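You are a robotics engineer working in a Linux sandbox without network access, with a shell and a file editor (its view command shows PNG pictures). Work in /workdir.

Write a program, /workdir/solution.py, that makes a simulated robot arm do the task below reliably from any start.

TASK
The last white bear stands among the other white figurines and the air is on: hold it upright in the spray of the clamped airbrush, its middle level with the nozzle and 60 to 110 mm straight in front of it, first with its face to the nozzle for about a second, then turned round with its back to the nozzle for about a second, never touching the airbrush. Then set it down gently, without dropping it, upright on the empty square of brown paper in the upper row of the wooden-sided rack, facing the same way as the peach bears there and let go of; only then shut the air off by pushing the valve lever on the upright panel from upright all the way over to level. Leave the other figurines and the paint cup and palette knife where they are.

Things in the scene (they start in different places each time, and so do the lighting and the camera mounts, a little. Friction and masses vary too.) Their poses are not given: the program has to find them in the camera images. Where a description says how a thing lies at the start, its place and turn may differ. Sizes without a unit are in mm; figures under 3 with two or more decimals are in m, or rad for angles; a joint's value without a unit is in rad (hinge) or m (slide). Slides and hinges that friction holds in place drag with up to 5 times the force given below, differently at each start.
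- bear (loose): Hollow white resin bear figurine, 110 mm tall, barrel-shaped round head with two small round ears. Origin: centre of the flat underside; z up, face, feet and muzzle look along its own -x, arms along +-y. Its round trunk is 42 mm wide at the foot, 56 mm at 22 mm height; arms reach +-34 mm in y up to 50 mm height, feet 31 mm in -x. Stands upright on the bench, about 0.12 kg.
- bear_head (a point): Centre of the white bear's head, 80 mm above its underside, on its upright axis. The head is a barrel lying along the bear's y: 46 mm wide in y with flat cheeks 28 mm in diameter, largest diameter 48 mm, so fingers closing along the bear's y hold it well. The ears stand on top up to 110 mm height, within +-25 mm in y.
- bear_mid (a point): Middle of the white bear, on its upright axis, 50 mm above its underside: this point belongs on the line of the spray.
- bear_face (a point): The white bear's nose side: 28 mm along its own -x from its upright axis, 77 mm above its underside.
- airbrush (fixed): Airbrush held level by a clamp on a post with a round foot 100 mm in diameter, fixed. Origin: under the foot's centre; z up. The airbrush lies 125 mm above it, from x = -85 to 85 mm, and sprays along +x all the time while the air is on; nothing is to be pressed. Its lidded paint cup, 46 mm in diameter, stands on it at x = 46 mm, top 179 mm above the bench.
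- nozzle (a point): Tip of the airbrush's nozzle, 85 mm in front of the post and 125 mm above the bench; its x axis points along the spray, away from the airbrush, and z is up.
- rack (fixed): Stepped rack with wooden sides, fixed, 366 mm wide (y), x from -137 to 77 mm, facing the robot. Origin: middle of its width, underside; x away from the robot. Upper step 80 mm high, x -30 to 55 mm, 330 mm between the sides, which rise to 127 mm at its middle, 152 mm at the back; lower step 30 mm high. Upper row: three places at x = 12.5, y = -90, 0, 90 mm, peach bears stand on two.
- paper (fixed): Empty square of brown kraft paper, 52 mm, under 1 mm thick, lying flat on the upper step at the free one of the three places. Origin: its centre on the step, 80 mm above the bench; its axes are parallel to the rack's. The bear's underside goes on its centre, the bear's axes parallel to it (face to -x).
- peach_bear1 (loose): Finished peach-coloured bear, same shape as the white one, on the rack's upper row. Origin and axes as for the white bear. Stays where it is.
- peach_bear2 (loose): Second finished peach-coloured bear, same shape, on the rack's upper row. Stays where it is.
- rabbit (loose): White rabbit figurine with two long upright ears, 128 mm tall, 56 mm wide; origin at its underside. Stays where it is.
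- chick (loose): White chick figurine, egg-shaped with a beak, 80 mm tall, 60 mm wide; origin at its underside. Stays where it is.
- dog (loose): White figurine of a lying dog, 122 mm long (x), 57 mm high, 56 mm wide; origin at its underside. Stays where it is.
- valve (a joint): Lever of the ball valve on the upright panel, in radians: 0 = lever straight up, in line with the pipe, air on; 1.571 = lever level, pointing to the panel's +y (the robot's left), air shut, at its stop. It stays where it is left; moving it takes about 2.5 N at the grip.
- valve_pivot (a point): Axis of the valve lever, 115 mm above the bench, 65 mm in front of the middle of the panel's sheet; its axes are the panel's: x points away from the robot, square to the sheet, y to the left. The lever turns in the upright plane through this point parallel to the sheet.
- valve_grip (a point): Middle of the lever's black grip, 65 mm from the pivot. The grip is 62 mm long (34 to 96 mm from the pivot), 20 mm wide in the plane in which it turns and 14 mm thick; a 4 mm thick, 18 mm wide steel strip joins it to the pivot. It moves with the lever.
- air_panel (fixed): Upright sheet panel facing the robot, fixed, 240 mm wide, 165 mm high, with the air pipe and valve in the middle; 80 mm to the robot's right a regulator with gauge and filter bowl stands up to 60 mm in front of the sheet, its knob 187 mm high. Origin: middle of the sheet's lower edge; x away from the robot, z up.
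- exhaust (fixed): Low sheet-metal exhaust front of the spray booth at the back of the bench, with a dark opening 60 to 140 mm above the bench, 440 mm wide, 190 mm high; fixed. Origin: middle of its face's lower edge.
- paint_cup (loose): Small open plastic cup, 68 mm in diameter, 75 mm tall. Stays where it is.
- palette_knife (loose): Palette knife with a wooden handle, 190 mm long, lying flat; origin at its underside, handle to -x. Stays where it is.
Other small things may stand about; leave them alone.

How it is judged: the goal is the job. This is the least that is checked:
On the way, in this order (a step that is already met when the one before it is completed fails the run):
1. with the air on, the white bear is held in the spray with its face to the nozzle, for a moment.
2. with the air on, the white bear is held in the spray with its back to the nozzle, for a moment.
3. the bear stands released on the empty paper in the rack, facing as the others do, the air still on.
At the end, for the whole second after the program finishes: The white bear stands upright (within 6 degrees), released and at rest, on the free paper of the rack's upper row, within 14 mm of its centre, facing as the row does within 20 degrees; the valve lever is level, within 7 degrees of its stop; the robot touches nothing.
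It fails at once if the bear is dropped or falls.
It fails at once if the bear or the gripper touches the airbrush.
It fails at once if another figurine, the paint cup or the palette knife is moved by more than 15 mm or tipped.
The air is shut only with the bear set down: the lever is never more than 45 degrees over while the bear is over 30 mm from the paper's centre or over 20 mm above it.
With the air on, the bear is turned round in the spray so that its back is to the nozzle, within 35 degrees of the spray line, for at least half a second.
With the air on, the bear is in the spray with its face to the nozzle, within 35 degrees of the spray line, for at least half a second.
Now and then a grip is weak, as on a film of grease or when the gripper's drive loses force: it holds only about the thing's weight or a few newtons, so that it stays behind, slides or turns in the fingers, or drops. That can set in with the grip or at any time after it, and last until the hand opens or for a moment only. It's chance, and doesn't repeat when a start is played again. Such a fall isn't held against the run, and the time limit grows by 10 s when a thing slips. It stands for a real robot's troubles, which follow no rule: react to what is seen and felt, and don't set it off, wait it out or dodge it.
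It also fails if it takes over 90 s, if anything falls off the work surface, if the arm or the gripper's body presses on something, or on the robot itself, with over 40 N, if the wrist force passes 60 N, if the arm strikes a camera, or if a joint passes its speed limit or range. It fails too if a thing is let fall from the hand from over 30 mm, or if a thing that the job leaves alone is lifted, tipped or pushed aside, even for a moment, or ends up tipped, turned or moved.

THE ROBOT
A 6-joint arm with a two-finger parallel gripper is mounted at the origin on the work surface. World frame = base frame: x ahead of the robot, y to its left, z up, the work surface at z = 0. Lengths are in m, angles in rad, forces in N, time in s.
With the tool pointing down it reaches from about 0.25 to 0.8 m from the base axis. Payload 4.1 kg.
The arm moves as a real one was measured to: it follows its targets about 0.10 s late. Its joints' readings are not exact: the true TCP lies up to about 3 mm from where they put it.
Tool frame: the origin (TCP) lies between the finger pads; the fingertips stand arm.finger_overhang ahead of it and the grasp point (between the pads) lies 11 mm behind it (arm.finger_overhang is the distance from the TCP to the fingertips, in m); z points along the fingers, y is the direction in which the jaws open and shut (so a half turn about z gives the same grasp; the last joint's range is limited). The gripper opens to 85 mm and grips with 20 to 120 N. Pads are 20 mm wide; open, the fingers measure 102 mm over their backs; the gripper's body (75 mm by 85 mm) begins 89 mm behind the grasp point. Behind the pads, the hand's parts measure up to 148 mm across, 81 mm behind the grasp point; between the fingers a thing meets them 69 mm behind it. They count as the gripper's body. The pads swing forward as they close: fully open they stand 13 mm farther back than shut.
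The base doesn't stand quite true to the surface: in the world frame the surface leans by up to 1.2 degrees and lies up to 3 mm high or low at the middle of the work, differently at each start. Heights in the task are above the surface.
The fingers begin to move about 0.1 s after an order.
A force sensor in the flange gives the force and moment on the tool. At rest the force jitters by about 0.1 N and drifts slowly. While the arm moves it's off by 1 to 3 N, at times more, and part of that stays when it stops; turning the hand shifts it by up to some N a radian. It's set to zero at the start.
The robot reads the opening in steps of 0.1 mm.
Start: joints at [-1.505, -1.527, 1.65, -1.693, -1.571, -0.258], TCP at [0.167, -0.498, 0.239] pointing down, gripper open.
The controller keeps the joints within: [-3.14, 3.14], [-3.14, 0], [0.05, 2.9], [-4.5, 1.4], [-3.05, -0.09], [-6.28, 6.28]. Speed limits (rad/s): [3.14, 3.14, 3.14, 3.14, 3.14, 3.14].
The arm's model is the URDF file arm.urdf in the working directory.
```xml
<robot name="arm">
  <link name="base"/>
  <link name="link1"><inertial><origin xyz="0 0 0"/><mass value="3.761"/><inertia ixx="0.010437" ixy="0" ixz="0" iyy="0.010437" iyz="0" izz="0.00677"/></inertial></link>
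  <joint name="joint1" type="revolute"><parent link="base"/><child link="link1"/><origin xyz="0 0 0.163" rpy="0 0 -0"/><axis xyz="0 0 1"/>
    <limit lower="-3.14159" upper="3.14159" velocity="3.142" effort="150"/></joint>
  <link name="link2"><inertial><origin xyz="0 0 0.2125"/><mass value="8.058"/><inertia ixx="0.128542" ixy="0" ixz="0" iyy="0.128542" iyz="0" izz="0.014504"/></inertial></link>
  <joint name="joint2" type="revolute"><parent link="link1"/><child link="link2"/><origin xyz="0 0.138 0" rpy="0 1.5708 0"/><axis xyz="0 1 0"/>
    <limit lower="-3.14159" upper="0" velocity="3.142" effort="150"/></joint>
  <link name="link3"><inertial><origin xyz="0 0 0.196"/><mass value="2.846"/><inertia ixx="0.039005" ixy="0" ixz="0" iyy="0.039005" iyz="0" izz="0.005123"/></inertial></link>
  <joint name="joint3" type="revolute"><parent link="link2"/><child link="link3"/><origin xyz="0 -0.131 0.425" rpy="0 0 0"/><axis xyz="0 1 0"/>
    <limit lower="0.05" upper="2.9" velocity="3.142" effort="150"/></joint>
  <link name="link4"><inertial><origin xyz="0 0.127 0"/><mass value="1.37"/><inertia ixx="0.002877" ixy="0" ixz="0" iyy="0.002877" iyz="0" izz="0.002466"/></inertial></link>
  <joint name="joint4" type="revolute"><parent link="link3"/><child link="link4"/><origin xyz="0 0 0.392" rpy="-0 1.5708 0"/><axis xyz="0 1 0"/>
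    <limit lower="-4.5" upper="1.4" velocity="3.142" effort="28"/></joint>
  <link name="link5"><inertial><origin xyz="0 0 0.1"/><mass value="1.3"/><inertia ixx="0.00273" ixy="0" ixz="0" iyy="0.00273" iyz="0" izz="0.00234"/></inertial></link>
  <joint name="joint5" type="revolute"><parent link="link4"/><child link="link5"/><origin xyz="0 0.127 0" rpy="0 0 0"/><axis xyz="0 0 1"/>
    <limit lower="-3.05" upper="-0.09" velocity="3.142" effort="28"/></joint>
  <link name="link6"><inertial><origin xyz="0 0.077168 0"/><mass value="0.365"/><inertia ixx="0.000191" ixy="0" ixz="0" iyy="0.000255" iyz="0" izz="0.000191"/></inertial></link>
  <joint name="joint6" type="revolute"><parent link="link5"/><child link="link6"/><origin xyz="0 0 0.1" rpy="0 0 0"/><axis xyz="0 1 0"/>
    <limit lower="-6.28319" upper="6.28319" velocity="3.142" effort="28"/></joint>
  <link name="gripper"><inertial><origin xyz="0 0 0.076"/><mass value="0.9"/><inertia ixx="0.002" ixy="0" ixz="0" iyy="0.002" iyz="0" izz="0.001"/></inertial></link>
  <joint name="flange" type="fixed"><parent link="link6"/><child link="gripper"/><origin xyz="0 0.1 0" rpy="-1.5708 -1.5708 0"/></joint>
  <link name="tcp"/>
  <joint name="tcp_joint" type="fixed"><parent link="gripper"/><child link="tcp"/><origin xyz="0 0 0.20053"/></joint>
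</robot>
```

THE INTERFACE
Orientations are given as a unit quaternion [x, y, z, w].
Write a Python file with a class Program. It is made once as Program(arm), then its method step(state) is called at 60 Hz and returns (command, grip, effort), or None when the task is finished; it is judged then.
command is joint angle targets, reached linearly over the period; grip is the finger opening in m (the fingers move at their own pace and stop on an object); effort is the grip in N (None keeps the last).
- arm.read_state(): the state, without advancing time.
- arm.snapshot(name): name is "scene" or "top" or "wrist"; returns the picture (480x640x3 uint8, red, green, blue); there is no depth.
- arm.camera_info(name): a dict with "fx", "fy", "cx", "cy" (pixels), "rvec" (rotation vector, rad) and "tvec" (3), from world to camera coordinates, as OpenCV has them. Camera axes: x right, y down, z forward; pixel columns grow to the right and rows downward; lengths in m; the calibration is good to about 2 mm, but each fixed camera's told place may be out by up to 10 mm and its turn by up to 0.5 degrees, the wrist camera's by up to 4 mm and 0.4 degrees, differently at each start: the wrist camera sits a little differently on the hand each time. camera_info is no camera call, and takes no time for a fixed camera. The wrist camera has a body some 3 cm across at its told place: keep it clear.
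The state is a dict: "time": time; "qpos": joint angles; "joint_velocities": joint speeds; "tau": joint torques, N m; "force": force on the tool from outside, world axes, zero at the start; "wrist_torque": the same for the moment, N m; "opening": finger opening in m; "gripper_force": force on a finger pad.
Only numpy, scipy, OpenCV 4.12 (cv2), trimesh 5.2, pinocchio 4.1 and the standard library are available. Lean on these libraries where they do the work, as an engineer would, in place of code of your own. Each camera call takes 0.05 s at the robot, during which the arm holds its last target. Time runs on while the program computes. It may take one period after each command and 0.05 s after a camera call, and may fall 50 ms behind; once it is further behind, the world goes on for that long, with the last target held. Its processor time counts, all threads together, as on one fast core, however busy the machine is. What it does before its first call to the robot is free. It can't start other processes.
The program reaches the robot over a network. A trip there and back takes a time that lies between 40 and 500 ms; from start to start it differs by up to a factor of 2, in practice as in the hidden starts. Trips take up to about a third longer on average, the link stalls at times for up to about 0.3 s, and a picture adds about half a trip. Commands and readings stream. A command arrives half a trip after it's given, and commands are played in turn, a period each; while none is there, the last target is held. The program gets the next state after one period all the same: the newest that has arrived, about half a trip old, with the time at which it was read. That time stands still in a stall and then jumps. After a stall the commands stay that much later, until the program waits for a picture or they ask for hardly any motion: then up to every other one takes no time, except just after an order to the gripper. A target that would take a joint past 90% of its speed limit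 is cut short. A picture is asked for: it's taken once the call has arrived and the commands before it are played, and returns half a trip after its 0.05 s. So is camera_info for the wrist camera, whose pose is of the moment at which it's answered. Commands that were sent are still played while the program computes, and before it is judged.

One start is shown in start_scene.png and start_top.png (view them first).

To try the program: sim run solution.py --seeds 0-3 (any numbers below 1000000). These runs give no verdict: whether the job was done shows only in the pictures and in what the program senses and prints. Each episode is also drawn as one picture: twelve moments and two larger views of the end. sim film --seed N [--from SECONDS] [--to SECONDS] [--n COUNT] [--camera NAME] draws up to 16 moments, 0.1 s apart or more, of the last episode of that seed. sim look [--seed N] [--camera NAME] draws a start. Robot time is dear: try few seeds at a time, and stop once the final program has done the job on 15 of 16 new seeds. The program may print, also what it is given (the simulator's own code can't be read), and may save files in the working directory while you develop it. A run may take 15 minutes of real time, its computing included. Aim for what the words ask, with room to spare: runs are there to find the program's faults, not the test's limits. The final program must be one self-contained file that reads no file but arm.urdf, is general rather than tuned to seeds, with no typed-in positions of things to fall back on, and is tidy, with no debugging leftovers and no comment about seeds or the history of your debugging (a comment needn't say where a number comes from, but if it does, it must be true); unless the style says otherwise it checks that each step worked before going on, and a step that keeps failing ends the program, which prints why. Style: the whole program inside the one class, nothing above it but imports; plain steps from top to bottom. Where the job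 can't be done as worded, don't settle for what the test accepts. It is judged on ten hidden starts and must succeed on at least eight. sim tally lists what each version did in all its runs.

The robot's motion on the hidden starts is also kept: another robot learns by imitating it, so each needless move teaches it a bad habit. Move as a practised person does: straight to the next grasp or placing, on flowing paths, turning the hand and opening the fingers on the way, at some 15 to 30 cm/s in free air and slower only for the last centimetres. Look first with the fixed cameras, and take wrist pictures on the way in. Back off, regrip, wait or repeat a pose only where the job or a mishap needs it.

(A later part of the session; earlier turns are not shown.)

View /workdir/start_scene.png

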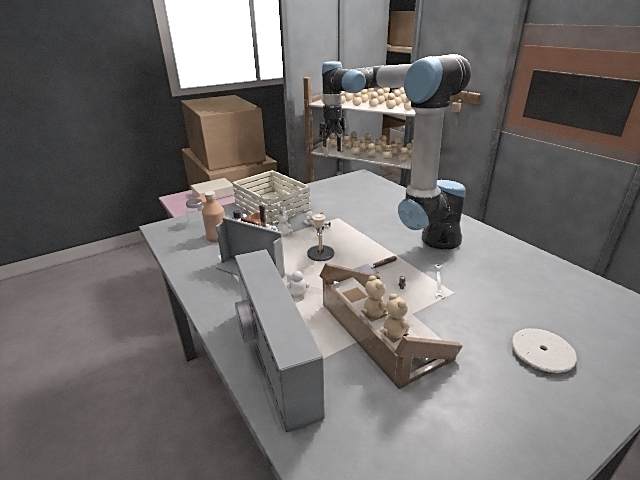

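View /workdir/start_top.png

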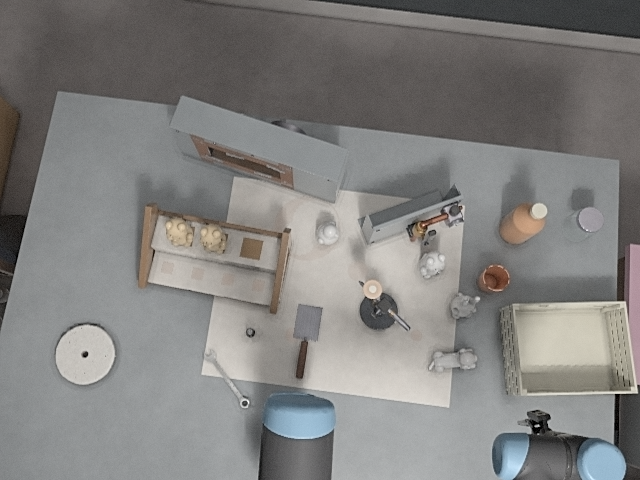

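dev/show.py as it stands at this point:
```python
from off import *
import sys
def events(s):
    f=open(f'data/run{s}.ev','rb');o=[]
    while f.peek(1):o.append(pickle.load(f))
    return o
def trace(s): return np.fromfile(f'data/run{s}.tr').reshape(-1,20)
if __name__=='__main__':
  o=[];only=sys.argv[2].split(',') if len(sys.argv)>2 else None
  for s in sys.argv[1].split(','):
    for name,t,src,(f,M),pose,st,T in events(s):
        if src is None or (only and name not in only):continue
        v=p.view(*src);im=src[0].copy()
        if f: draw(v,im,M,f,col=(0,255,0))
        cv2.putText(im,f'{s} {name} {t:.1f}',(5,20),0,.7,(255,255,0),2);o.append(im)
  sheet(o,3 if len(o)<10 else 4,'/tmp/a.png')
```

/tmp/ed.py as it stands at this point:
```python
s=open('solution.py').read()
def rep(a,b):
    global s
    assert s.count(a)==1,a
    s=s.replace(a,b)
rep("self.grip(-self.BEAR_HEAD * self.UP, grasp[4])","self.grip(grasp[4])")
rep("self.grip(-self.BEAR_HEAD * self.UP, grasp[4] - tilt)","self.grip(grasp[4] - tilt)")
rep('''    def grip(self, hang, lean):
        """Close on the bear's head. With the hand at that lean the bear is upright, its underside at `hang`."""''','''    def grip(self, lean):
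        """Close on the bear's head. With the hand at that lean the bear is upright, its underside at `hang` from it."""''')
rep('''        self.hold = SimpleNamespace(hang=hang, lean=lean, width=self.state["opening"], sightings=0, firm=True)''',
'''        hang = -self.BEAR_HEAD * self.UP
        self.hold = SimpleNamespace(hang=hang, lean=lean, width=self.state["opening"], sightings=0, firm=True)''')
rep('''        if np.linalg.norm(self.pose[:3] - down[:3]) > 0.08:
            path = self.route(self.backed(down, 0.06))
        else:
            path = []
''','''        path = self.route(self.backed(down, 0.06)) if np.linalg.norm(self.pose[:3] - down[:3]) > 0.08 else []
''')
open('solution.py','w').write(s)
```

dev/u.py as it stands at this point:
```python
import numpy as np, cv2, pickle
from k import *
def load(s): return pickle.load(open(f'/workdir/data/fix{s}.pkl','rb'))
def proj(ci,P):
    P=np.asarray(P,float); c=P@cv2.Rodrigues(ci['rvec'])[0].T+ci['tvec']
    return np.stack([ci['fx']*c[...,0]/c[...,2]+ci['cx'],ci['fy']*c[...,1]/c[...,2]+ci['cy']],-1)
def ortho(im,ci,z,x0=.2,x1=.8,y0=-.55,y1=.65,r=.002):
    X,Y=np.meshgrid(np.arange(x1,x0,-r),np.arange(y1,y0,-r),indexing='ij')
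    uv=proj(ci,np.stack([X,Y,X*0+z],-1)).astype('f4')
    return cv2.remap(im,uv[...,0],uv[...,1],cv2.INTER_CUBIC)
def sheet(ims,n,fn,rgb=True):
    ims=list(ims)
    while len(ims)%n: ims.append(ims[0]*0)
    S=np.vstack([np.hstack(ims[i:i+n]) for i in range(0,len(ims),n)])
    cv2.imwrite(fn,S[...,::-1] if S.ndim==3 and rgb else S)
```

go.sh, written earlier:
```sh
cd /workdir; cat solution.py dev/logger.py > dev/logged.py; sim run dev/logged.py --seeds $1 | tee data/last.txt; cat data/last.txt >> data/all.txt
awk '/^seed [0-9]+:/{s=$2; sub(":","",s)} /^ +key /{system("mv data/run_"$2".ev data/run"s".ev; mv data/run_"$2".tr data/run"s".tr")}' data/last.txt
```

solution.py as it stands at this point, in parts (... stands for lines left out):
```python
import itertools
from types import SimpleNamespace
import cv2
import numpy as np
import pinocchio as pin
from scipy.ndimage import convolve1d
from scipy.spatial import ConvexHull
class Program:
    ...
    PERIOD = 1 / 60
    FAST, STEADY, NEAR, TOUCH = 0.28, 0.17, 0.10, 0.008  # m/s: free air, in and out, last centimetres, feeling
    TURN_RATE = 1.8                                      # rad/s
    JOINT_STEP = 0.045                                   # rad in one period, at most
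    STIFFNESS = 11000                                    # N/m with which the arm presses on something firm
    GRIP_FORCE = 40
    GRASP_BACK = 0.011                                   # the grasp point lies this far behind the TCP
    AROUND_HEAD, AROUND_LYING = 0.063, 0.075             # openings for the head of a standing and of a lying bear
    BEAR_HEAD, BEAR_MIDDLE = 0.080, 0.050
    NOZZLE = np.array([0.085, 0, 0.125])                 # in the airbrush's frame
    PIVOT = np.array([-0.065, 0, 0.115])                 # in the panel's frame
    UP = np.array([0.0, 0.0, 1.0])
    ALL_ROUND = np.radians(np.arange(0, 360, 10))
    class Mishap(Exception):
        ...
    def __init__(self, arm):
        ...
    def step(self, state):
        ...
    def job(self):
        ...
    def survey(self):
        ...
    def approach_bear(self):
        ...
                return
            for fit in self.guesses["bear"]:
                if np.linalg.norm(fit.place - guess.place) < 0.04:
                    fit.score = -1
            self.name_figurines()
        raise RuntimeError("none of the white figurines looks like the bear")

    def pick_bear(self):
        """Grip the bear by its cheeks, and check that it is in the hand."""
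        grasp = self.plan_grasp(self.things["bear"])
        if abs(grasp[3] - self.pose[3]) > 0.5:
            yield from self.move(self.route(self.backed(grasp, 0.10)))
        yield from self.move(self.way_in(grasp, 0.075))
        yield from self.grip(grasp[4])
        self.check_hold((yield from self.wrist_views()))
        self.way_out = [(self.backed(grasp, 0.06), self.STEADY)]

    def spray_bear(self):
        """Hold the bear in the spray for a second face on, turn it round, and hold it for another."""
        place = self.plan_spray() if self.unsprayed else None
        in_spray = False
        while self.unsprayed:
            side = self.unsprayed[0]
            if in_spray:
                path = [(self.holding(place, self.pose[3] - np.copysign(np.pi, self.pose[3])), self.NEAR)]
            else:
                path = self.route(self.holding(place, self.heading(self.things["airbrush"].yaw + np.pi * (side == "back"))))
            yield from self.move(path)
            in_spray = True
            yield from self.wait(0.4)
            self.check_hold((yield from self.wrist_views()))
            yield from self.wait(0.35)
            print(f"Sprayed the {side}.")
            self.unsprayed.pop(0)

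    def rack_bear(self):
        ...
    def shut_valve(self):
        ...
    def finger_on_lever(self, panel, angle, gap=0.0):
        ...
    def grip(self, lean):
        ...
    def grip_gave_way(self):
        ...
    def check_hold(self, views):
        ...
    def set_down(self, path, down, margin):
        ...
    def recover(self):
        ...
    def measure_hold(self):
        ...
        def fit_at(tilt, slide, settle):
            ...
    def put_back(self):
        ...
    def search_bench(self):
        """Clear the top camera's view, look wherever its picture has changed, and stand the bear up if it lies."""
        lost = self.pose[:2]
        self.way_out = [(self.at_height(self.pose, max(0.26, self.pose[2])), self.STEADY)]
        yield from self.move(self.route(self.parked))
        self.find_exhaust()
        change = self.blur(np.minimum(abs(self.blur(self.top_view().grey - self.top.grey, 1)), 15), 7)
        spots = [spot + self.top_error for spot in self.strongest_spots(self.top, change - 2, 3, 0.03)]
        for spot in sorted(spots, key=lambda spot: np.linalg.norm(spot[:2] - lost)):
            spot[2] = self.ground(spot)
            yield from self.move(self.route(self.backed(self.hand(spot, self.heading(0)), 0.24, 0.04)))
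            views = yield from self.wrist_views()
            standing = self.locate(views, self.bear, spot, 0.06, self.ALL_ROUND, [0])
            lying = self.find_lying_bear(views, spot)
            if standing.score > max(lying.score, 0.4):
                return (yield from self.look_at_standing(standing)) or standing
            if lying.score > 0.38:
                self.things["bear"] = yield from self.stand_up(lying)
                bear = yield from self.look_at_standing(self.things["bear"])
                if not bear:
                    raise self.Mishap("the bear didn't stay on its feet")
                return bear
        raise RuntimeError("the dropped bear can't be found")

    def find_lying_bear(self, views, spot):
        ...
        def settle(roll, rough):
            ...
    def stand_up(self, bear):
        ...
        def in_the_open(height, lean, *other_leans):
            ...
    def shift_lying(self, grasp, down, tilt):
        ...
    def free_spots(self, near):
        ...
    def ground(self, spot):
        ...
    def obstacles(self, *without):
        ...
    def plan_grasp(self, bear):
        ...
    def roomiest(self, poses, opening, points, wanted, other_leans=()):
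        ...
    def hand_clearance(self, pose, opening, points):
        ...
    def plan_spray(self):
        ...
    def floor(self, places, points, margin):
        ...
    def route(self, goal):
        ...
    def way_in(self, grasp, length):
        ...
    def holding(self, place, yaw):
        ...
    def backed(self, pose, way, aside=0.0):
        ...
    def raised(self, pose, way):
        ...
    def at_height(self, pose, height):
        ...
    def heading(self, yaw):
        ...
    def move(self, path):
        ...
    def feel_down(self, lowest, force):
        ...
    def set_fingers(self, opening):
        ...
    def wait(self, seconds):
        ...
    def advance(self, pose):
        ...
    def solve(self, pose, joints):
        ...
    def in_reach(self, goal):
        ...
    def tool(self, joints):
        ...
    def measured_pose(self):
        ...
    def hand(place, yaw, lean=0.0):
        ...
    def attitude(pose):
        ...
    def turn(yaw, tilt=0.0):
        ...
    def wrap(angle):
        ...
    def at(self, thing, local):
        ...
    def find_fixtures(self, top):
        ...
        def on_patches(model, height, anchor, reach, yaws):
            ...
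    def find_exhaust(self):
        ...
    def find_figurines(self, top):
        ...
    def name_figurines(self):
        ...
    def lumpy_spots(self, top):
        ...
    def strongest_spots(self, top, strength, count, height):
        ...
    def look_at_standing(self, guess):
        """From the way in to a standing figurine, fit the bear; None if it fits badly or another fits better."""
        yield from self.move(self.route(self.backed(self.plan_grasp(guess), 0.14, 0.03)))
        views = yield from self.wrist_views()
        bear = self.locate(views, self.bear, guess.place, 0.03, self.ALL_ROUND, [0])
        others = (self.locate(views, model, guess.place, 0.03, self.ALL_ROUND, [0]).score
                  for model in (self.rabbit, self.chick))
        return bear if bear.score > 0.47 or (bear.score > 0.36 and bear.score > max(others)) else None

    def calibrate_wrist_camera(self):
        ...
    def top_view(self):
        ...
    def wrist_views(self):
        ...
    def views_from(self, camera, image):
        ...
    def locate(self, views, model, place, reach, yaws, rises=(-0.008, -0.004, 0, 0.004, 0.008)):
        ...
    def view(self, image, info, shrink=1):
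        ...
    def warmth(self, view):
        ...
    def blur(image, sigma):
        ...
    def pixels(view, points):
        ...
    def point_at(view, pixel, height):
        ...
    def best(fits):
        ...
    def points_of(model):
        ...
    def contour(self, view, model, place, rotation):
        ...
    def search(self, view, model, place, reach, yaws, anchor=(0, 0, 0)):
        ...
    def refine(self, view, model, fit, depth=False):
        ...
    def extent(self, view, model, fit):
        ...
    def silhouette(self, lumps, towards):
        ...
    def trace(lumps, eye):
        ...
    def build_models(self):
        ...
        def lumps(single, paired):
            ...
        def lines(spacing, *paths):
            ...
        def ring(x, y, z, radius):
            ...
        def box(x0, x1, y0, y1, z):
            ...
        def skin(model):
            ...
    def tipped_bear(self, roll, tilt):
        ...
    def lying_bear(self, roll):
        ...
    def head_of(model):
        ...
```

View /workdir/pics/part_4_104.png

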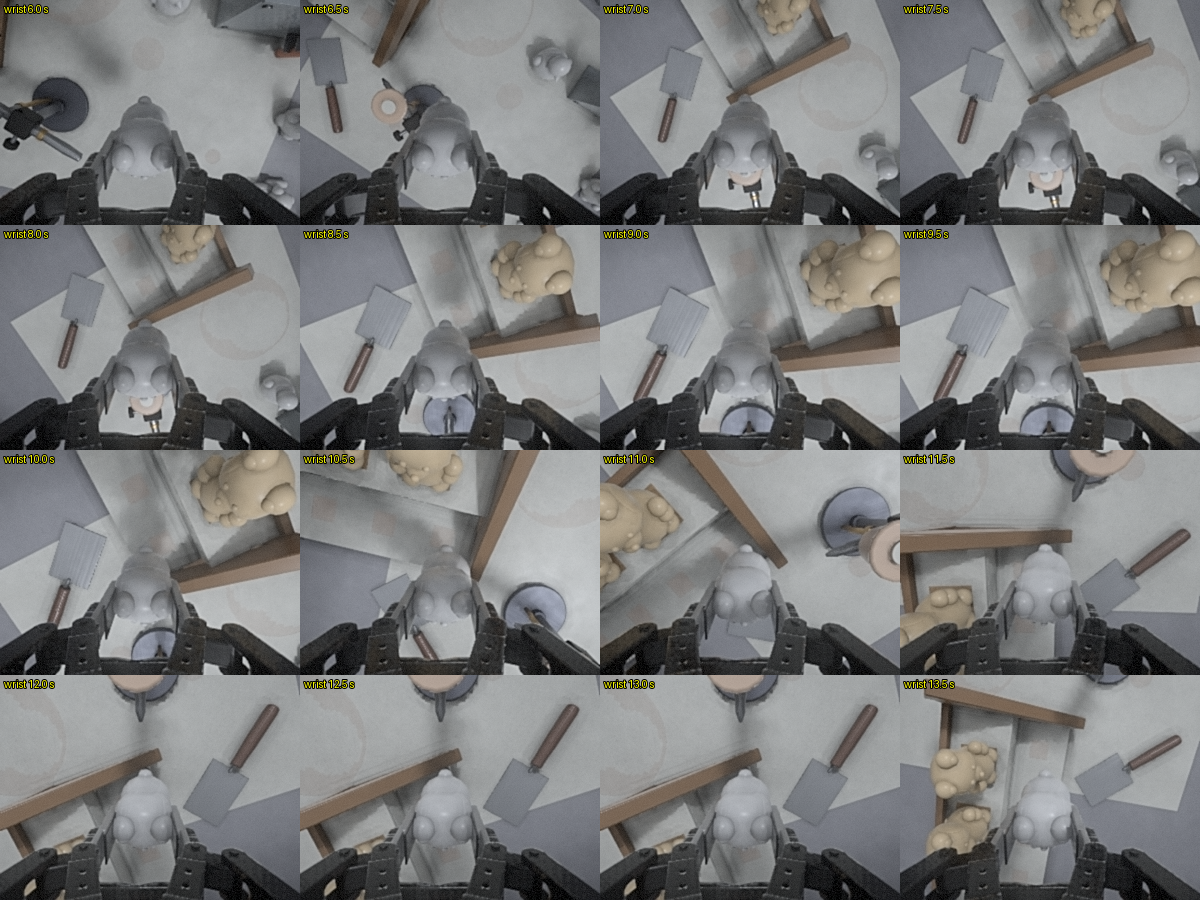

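```bash
cd /workdir; sim run solution.py --seeds 108-111 | tee -a data/final.txt
```

```text
seed 108: ran (25.49 s, 1.18 s of it while the program computed)
  peaks (forces smoothed over 0.04 s; joint_speed as a share of its limit): {'wrist_N': 18.0, 'joint_speed': 0.57}
  printed:
    Sprayed the face.
    Sprayed the back.
    Racked the bear, 1 mm and 0 degrees off the paper's centre and axes.
    Pushed the lever over to its stop.
    Done.
seed 109: ran (44.34 s, 0.81 s of it while the program computed)
  peaks (forces smoothed over 0.04 s; joint_speed as a share of its limit): {'wrist_N': 21.62, 'joint_speed': 0.68}
  printed:
    Mishap: the bear has shifted in the fingers
    Sprayed the face.
    Sprayed the back.
    Mishap: the bear has shifted in the fingers
    Racked the bear, 1 mm and 1 degrees off the paper's centre and axes.
    Pushed the lever over to its stop.
    Done.
seed 110: ran (27.26 s, 0.97 s of it while the program computed)
  peaks (forces smoothed over 0.04 s; joint_speed as a share of its limit): {'wrist_N': 23.33, 'joint_speed': 0.67}
  printed:
    Sprayed the face.
    Sprayed the back.
    Racked the bear, 1 mm and 2 degrees off the paper's centre and axes.
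    Pushed the lever over to its stop.
    Done.
seed 111: ran (25.45 s, 1.04 s of it while the program computed)
  peaks (forces smoothed over 0.04 s; joint_speed as a share of its limit): {'wrist_N': 21.22, 'joint_speed': 0.57}
  printed:
    Sprayed the face.
    Sprayed the back.
    Racked the bear, 0 mm and 0 degrees off the paper's centre and axes.
    Pushed the lever over to its stop.
    Done.
seed 108 drawn, picture: /workdir/pics/film_83_108.png
seed 109 drawn, picture: /workdir/pics/film_83_109.png
seed 110 drawn, picture: /workdir/pics/film_83_110.png
seed 111 drawn, picture: /workdir/pics/film_83_111.png
4 run
```

```bash
cd /workdir; sim film --seed 109 --from 4 --to 34 --n 16 --camera wrist
```

```text
picture: /workdir/pics/part_5_109.png
```

View /workdir/pics/part_5_109.png

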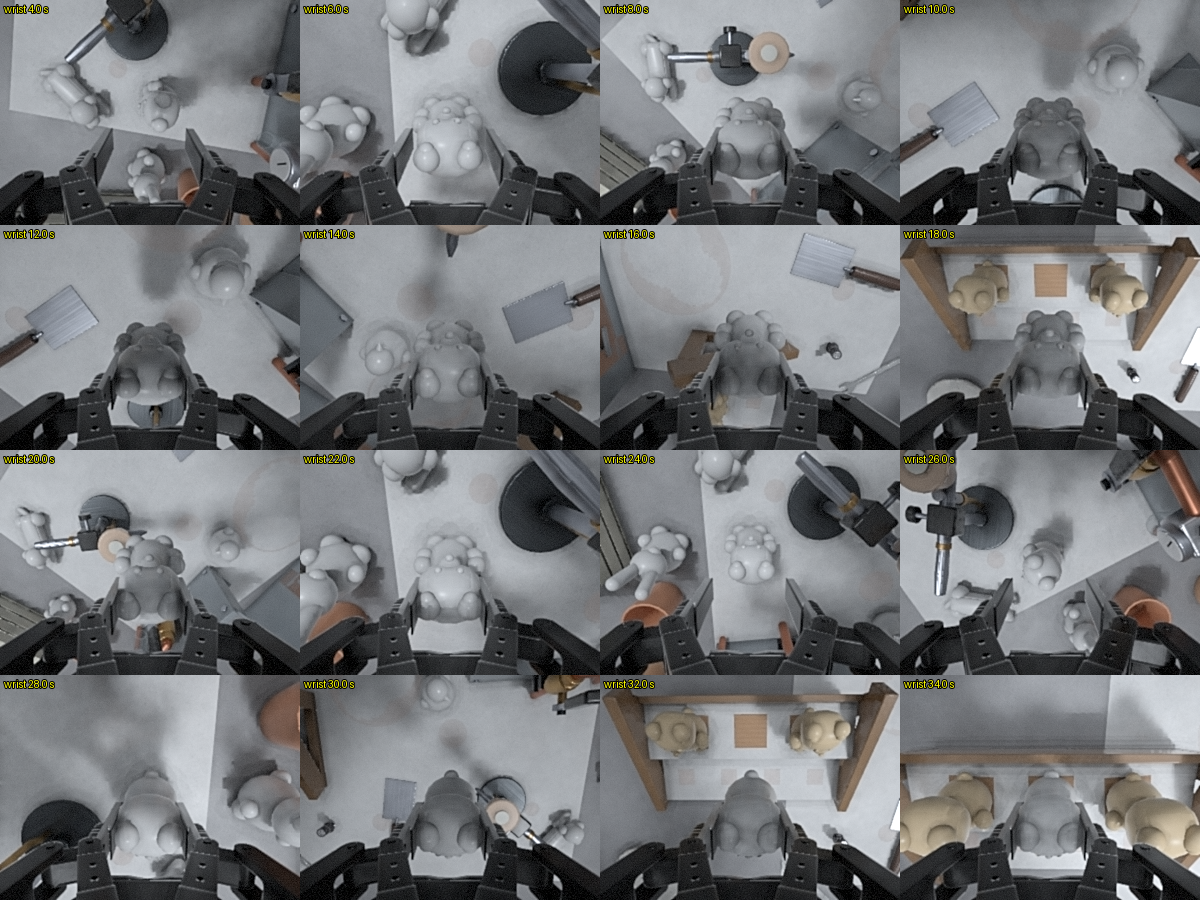

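```bash
cd /workdir; sed -i 's/^        return r$/        return None if FAULT==() and self.hold and self.way_out else r/' dev/logger.py; tail -3 dev/logger.py; bash dev/go.sh 109 "()"; cd dev; python3 show.py 109; ls ../data/run*.ev
```

View /tmp/a.png

```text
            if self.hold and self.t_held is None: self.t_held=st['time']
            if self.t_held and self.fault[0]<st['time']-self.t_held<self.fault[0]+self.fault[1]: r=(r[0],self.fault[2],r[2])
        return None if FAULT==() and self.hold and self.way_out else r
seed 109: ran (27.17 s, 0.72 s of it while the program computed)
  peaks (forces smoothed over 0.04 s; joint_speed as a share of its limit): {'wrist_N': 22.06, 'joint_speed': 0.68}
       pose [ 0.466 -0.336  0.08   0.064  0.   ] room 34
    2.7 look_at_standing [0.45 [ 466 -317    0] 182.1]
    2.7 <genexpr> [0.35 [ 460 -319    0] 6.2]
    2.7 <genexpr> [0.31 [ 457 -324    0] 173.2]
       pose [ 0.466 -0.317  0.08   3.178  0.   ] room 43
    6.8 check_hold [0.41 [ 467 -318    5] 177.4] [ -0.7   0.2 -75.8]
    9.8 check_hold [0.39 [512 -73  81] 51.1] [  0.4   0.2 -70.1]
    Sprayed the face.
    12.8 check_hold [0.33 [511 -74  79] -137.2] [  0.3   0.2 -69.1]
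    Sprayed the back.
    15.4 rack_bear [1.67 [556 339  76] 2.3]
    15.4 check_hold [0.38 [476 337 194] 2.4] [  0.4   0.3 -70.5]
    17.6 feel True crept 3.9 left 22.1
    18.1 rack_bear [0.35 [553 343  78] 1.1]
    Racked the bear, 5 mm and 1 degrees off the paper's centre and axes.
    21.5 shut_valve [0.96 [ 645 -255    6] 5.2]
    25.1 feel True crept 4.5 left 11.6
    Pushed the lever over to its stop.
    Done.
../data/run0.ev
../data/run1.ev
../data/run109.ev
../data/run14.ev
../data/run16.ev
../data/run17.ev
../data/run2.ev
../data/run20.ev
../data/run21.ev
../data/run28.ev
../data/run4.ev
../data/run40.ev
../data/run46.ev
../data/run5.ev
../data/run9.ev
../data/run905.ev
../data/run906.ev
../data/run909.ev
```

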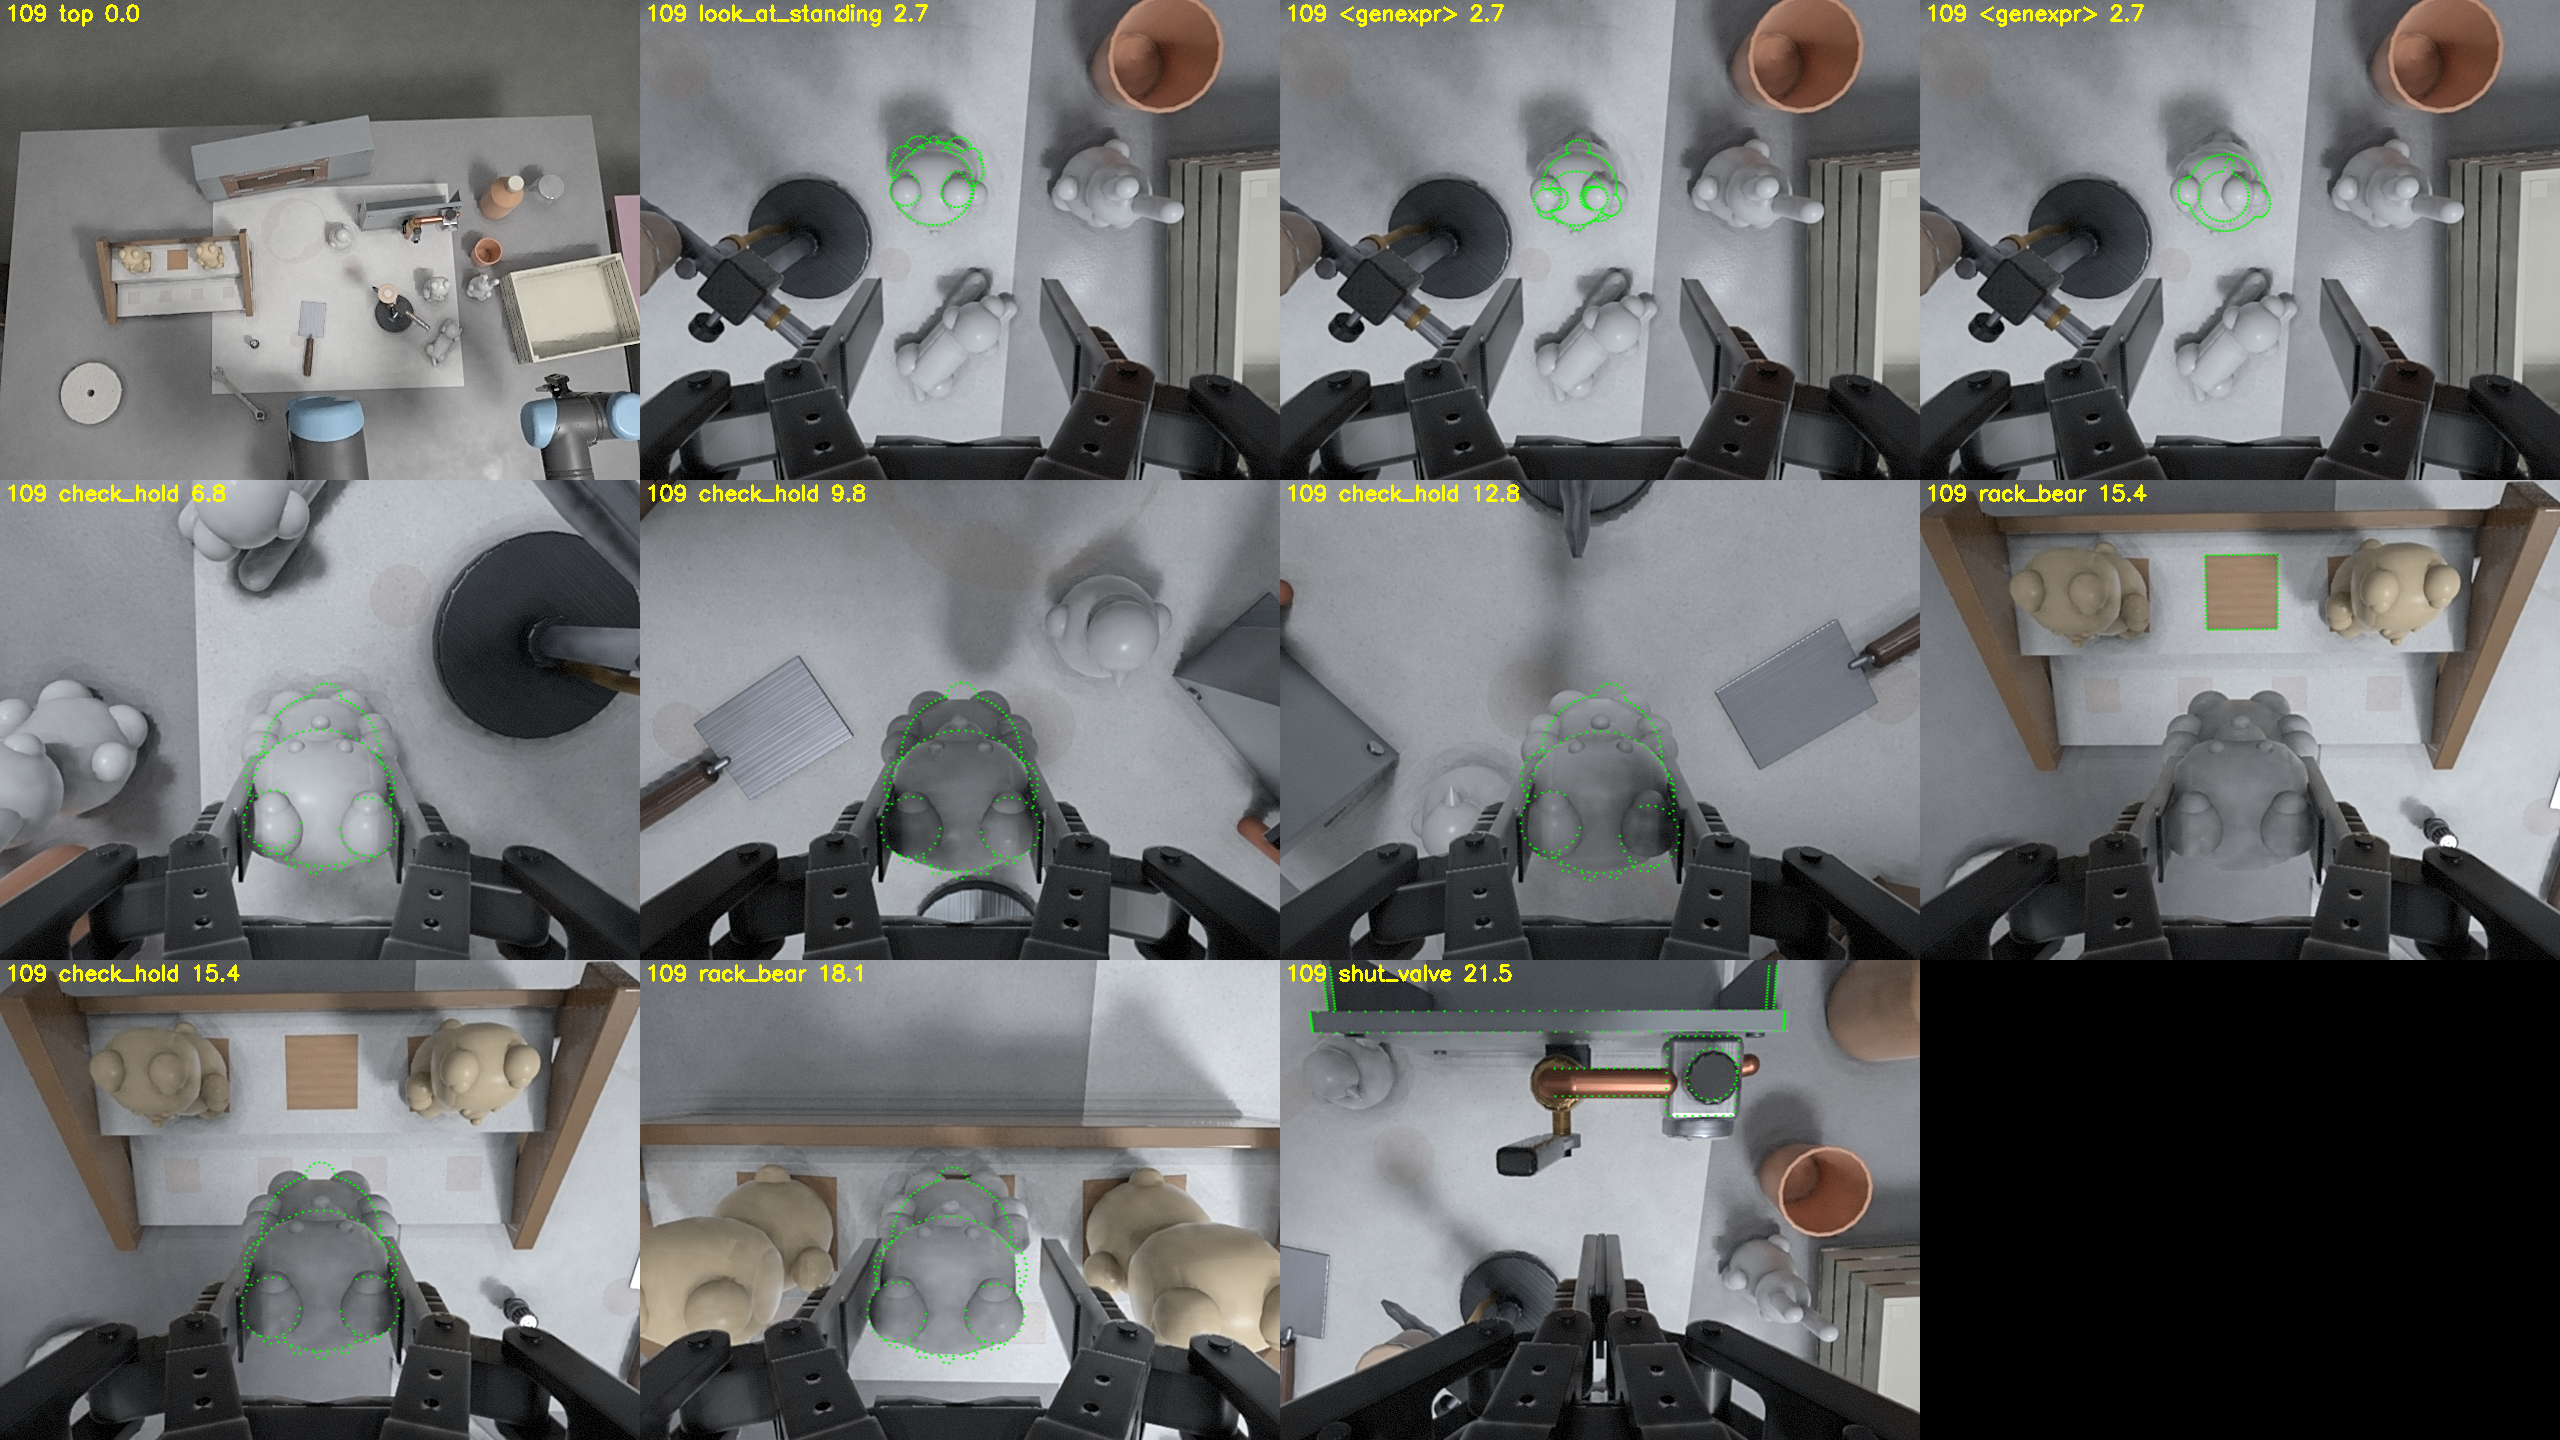

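```bash
cd /workdir/dev; cat > t25.py <<'E'
from show import *
for s in (0,1,2,4,5,9,14,16,17,20,21,28,40,46,905,109):
    out=[]
    for name,t,src,(f,M),pose,st,T in events(s):
        if src is None or f is None or not hasattr(f,'yaw'):continue
        if name in('look_at_standing','bear'):
            V=[p.view(*src,k) for k in(3,1)]
            R=[p.locate(V,p.bear,f.place,.03,y,[0]) for y in np.split(p.ALL_ROUND-np.pi/4,4)]
            out.append('L '+' '.join('%d:%.2f'%(np.degrees(p.wrap(r.yaw)),r.score) for r in R))
        if name=='check_hold':
            V=[p.view(*src,k) for k in(3,1)]
            out.append('%.2f/%.2f'%tuple(p.locate(V,p.bear,f.place,.008,[pose[3]+a]).score for a in(0,np.pi)))
    print(s,' | '.join(out))
E
OMP_NUM_THREADS=1 python3 t25.py
```

```text
Traceback (most recent call last):
  File "/workdir/dev/t25.py", line 4, in <module>
    for name,t,src,(f,M),pose,st,T in events(s):
                   ^^^^^
ValueError: not enough values to unpack (expected 2, got 1)
```

```bash
cd /workdir/dev; python3 - <<'E'
from show import *
for s in (0,1,2,4,9,14,16,17,20,21):
    print(s,[(e[0],len(e),len(e[3]) if hasattr(e[3],'__len__') else 0) for e in events(s)][:9])
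e=events(16);print([ (x[0],x[3]) for x in e[:4]][1:])
E
```

```text
0 [('start', 7, 1), ('rooms', 7, 1), ('bear', 7, 2), ('rooms', 7, 1), ('layout', 7, 1), ('grasp', 7, 4), ('spray', 7, 3), ('face', 7, 4), ('back', 7, 4)]
1 [('top', 7, 2), ('look_at_standing', 7, 2), ('check_hold', 7, 2), ('look_at_standing', 7, 2), ('check_hold', 7, 2), ('check_hold', 7, 2), ('check_hold', 7, 2), ('rack_bear', 7, 2), ('check_hold', 7, 2)]
2 [('start', 7, 1), ('fingers', 7, 1), ('rooms', 7, 1), ('bear', 7, 2), ('rooms', 7, 1), ('grasp', 7, 5), ('spray', 7, 3), ('face', 7, 5), ('back', 7, 5)]
4 [('start', 7, 1), ('fingers', 7, 1), ('rooms', 7, 1), ('bear', 7, 2), ('rooms', 7, 1), ('grasp', 7, 5), ('spray', 7, 3), ('face', 7, 5), ('back', 7, 5)]
9 [('top', 7, 2), ('look_at_standing', 7, 2), ('check_hold', 7, 2), ('check_hold', 7, 2), ('top', 7, 2), ('search_bench', 7, 2), ('lying', 7, 2)]
14 [('start', 7, 1), ('fingers', 7, 1), ('rooms', 7, 1), ('bear', 7, 2), ('rooms', 7, 1), ('grasp', 7, 5), ('spray', 7, 3), ('face', 7, 5), ('back', 7, 5)]
16 [('start', 7, 1), ('fingers', 7, 1), ('rooms', 7, 1), ('bear', 7, 2), ('rooms', 7, 1), ('grasp', 7, 5), ('spray', 7, 3), ('face', 7, 5), ('back', 7, 5)]
17 [('start', 7, 1), ('fingers', 7, 1), ('rooms', 7, 1), ('bear', 7, 2), ('rooms', 7, 1), ('grasp', 7, 5), ('spray', 7, 3), ('face', 7, 5), ('back', 7, 5)]
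20 [('start', 7, 1), ('fingers', 7, 1), ('rooms', 7, 1), ('bear', 7, 2), ('rooms', 7, 1), ('bear', 7, 2), ('rooms', 7, 1), ('bear', 7, 2), ('rooms', 7, 1)]
21 [('start', 7, 1), ('fingers', 7, 1), ('rooms', 7, 1), ('bear', 7, 2), ('rooms', 7, 1), ('grasp', 7, 5), ('spray', 7, 3), ('face', 7, 5), ('back', 7, 5)]
[('fingers', (namespace(score=np.float32(0.97273695), place=array([-0.0036, -0.0005, -0.0019]), yaw=np.float64(-0.0029166875341422325)),)), ('rooms', (array([-0.011, -0.007, -0.019, -0.003, -0.017,  0.006, -0.014,  0.009,  0.012,  0.007,  0.001]),)), ('bear', (namespace(score=np.float32(0.4459109), place=array([ 0.5543, -0.2009,  0.    ]), yaw=np.float64(0.0775053537182348)), namespace(score=np.float32(0.652138), place=array([ 0.5636, -0.1923,  0.    ]), yaw=np.float64(0.06340847120030281))))]
```

```bash
cd /workdir/dev; cat > t25.py <<'E'
from show import *
for s in (0,1,2,4,5,9,14,16,17,20,21,28,40,46,905,109):
    out=[]
    for name,t,src,a,pose,st,T in events(s):
        if name in('look_at_standing','bear'):
            f=a[0];V=[p.view(*src,k) for k in(3,1)];t=time.time()
            R=[p.locate(V,p.bear,f.place,.03,y,[0]) for y in np.split(p.ALL_ROUND-np.pi/4,4)]
            out.append('L '+' '.join('%d:%.2f'%(np.degrees(p.wrap(r.yaw)),r.score) for r in R)+' (%.2fs)'%(time.time()-t))
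        if name in('check_hold','grasp','face','back'):
            V=[p.view(*src,k) for k in(3,1)];pl=a[0].place if name=='check_hold' else pose[:3]-[0,0,.08]
            out.append('%.2f/%.2f'%tuple(p.locate(V,p.bear,pl,.008,[pose[3]+a]).score for a in(0,np.pi)))
    print(s,' | '.join(out))
E
OMP_NUM_THREADS=1 python3 t25.py
```

```text
0 L -8:0.52 47:0.28 -127:0.30 -127:0.30 (0.10s) | 0.53/0.21 | 0.61/0.20 | 0.50/0.22
1 L 38:0.62 38:0.62 -144:0.39 -120:0.28 (0.09s) | 0.55/0.38 | L 38:0.54 39:0.54 -153:0.30 -128:0.35 (0.09s) | 0.52/0.34 | 0.46/0.36 | 0.41/0.32 | 0.53/0.40
2 L -13:0.59 69:0.24 171:0.29 -91:0.23 (0.10s) | 0.59/0.39 | 0.56/0.38 | 0.55/0.36
4 L -11:0.61 139:0.40 132:0.32 -80:0.25 (0.10s) | 0.52/0.32 | 0.57/0.29 | 0.52/0.30
5 L 3:0.50 73:0.19 -151:0.29 -96:0.33 (0.10s) | 0.55/0.32 | 0.64/0.32 | L 5:0.24 90:0.49 -172:0.25 -80:0.36 (0.10s) | 0.57/0.33 | 0.61/0.31 | 0.60/0.35
9 L 26:0.62 26:0.62 -145:0.37 -66:0.33 (0.10s) | 0.53/0.33 | 0.51/0.26
14 L 33:0.59 126:0.22 -146:0.40 -129:0.27 (0.10s) | 0.60/0.45 | 0.56/0.44 | 0.58/0.42
16 L 3:0.65 78:0.29 -175:0.40 -120:0.31 (0.09s) | 0.51/0.42 | 0.43/0.38 | 0.48/0.37
17 L 3:0.51 122:0.24 -174:0.30 -83:0.25 (0.09s) | 0.54/0.33 | 0.62/0.31 | 0.52/0.35
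20 L -4:0.09 101:0.09 -145:0.12 -45:0.11 (0.07s) | L 40:0.30 108:0.25 -158:0.24 -106:0.23 (0.07s) | L -11:0.30 49:0.25 129:0.23 -90:0.24 (0.07s) | L -28:0.28 111:0.38 111:0.38 -64:0.36 (0.07s)
21 L -12:0.60 108:0.26 -173:0.31 -100:0.27 (0.07s) | 0.59/0.40 | 0.60/0.37 | 0.47/0.37
28 L -16:0.59 134:0.39 157:0.45 -58:0.25 (0.07s) | 0.60/0.43 | 0.52/0.32 | 0.54/0.36 | 0.58/0.36
40 L -14:0.55 83:0.29 159:0.34 -103:0.31 (0.07s) | 0.52/0.32 | L -16:0.25 92:0.29 -169:0.62 -140:0.35 (0.07s) | 0.55/0.28 | 0.65/0.28 | 0.49/0.30 | 0.58/0.32
46 L 21:0.62 21:0.62 -156:0.37 -156:0.37 (0.08s) | 0.49/0.41 | 0.52/0.44 | 0.48/0.32 | 0.48/0.29
905 L 3:0.49 67:0.19 -151:0.26 -96:0.31 (0.10s) | 0.55/0.29 | 0.61/0.31
109 L 1:0.52 97:0.36 -178:0.46 -47:0.33 (0.06s) | 0.41/0.53 | 0.36/0.52 | 0.36/0.52 | 0.38/0.55
```

```bash
cd /workdir; cp solution.py dev/v4.py; cat > /tmp/ed.py <<'E'
s=open('solution.py').read()
def rep(a,b):
    global s
    assert s.count(a)==1,a
    s=s.replace(a,b)
a=s.index('    def pick_bear(');b=s.index('    def spray_bear(')
s=s[:a]+'''    def pick_bear(self):
        """Grip the bear by its cheeks, and check that it is in the hand with its back to the camera."""
        bear = self.things["bear"]
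        for _ in range(3):
            grasp = self.plan_grasp(bear)
            if abs(grasp[3] - self.pose[3]) > 0.5:
                yield from self.move(self.route(self.backed(grasp, 0.10)))
            yield from self.move(self.way_in(grasp, 0.075))
            yield from self.grip(grasp[4])
            views = yield from self.wrist_views()
            self.way_out = [(self.backed(grasp, 0.06), self.STEADY)]
            back, face = (self.locate(views, self.bear, bear.place, 0.008, [bear.yaw + turn]) for turn in (0, np.pi))
            if back.score >= face.score:
                self.check_hold(views)
                return
            print("The bear faces the other way: taking it afresh.")
            self.hold, bear.yaw = None, bear.yaw + np.pi
            yield from self.set_fingers(self.AROUND_HEAD)
        raise RuntimeError("the bear's face can't be told from its back")

'''+s[b:]
rep('''        bear = self.locate(views, self.bear, guess.place, 0.03, self.ALL_ROUND, [0])
        others = (self.locate(views, model, guess.place, 0.03, self.ALL_ROUND, [0]).score
                  for model in (self.rabbit, self.chick))
        return bear if bear.score > 0.47 or (bear.score > 0.36 and bear.score > max(others)) else None
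''','''        bear = self.find_standing(views, self.bear, guess.place, 0.03)
        others = (self.find_standing(views, model, guess.place, 0.03).score for model in (self.rabbit, self.chick))
        return bear if bear.score > 0.47 or (bear.score > 0.36 and bear.score > max(others)) else None

    def find_standing(self, views, model, place, reach):
        """Settle a fit in each quarter turn and take the best: only the full view tells a face from a back."""
        return self.best(self.locate(views, model, place, reach, yaws, [0]) for yaws in np.split(self.ALL_ROUND - np.pi / 4, 4))
''')
rep("standing = self.locate(views, self.bear, spot, 0.06, self.ALL_ROUND, [0])","standing = self.find_standing(views, self.bear, spot, 0.06)")
rep('''        return self.best(self.locate(views, model, place, reach, yaws, [0]) for yaws in np.split(self.ALL_ROUND - np.pi / 4, 4))
''','''        quarters = np.split(self.ALL_ROUND - np.pi / 4, 4)
        return self.best(self.locate(views, model, place, reach, yaws, [0]) for yaws in quarters)
''')
open('solution.py','w').write(s)
E
python3 /tmp/ed.py
cat > dev/ends.py <<'E'
import sys,glob,os,cv2,numpy as np
from u import sheet
o=[]
for s in sys.argv[1].split(','):
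    f=max(glob.glob(f'/workdir/pics/film_*_{s}.png'),key=os.path.getmtime);im=cv2.imread(f)[675:]
    t=np.hstack([cv2.resize(im[60:360,140:600],(383,250)),cv2.resize(im[130:330,650:1120],(587,250),interpolation=cv2.INTER_CUBIC)])
    cv2.putText(t,s,(5,25),0,.9,(0,255,255),2);o.append(t)
sheet(o,2,'/tmp/e.png',False)
E
cd dev; python3 ends.py 101,102,105,106,107,108,110,111
cat > t26.py <<'E'
from show import *
for s in (20,):
    for name,t,src,a,pose,st,T in events(s):
        if name=='bear':
            V=[p.view(*src,k) for k in(3,1)];print([round(float(p.find_standing(V,m,a[0].place,.03).score),2) for m in(p.bear,p.rabbit,p.chick)])
for s in (109,28,46,5,9,40):
    e=[e for e in events(s) if e[0]=='look_at_standing'][0];V=[p.view(*e[2],k) for k in(3,1)]
    print(s,[[round(float(p.find_standing(V,m,e[6][n].place,.03).score),2) for m in(p.bear,p.rabbit,p.chick)] for n in p.figurines])
E
OMP_NUM_THREADS=1 python3 t26.py
```

View /tmp/e.png

```text
[0.12, 0.11, 0.12]
[0.3, 0.3, 0.27]
[0.3, 0.47, 0.39]
[0.38, 0.32, 0.67]
109 [[0.53, 0.34, 0.33], [0.34, 0.6, 0.53], [0.03, 0.02, 0.05], [0.28, 0.24, 0.38]]
28 [[0.59, 0.42, 0.34], [0.26, 0.51, 0.39], [0.31, 0.33, 0.73], [0.18, 0.19, 0.28]]
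46 [[0.62, 0.32, 0.35], [0.22, 0.21, 0.27], [0.29, 0.26, 0.52], [0.1, 0.08, 0.15]]
5 [[0.49, 0.4, 0.31], [0.28, 0.7, 0.36], [0.28, 0.27, 0.59], [0.23, 0.25, 0.27]]
9 [[0.62, 0.4, 0.38], [0.34, 0.56, 0.51], [0.35, 0.35, 0.57], [0.13, 0.1, 0.17]]
40 [[0.55, 0.32, 0.38], [0.28, 0.63, 0.27], [0.09, 0.09, 0.17], [0.26, 0.18, 0.39]]
```

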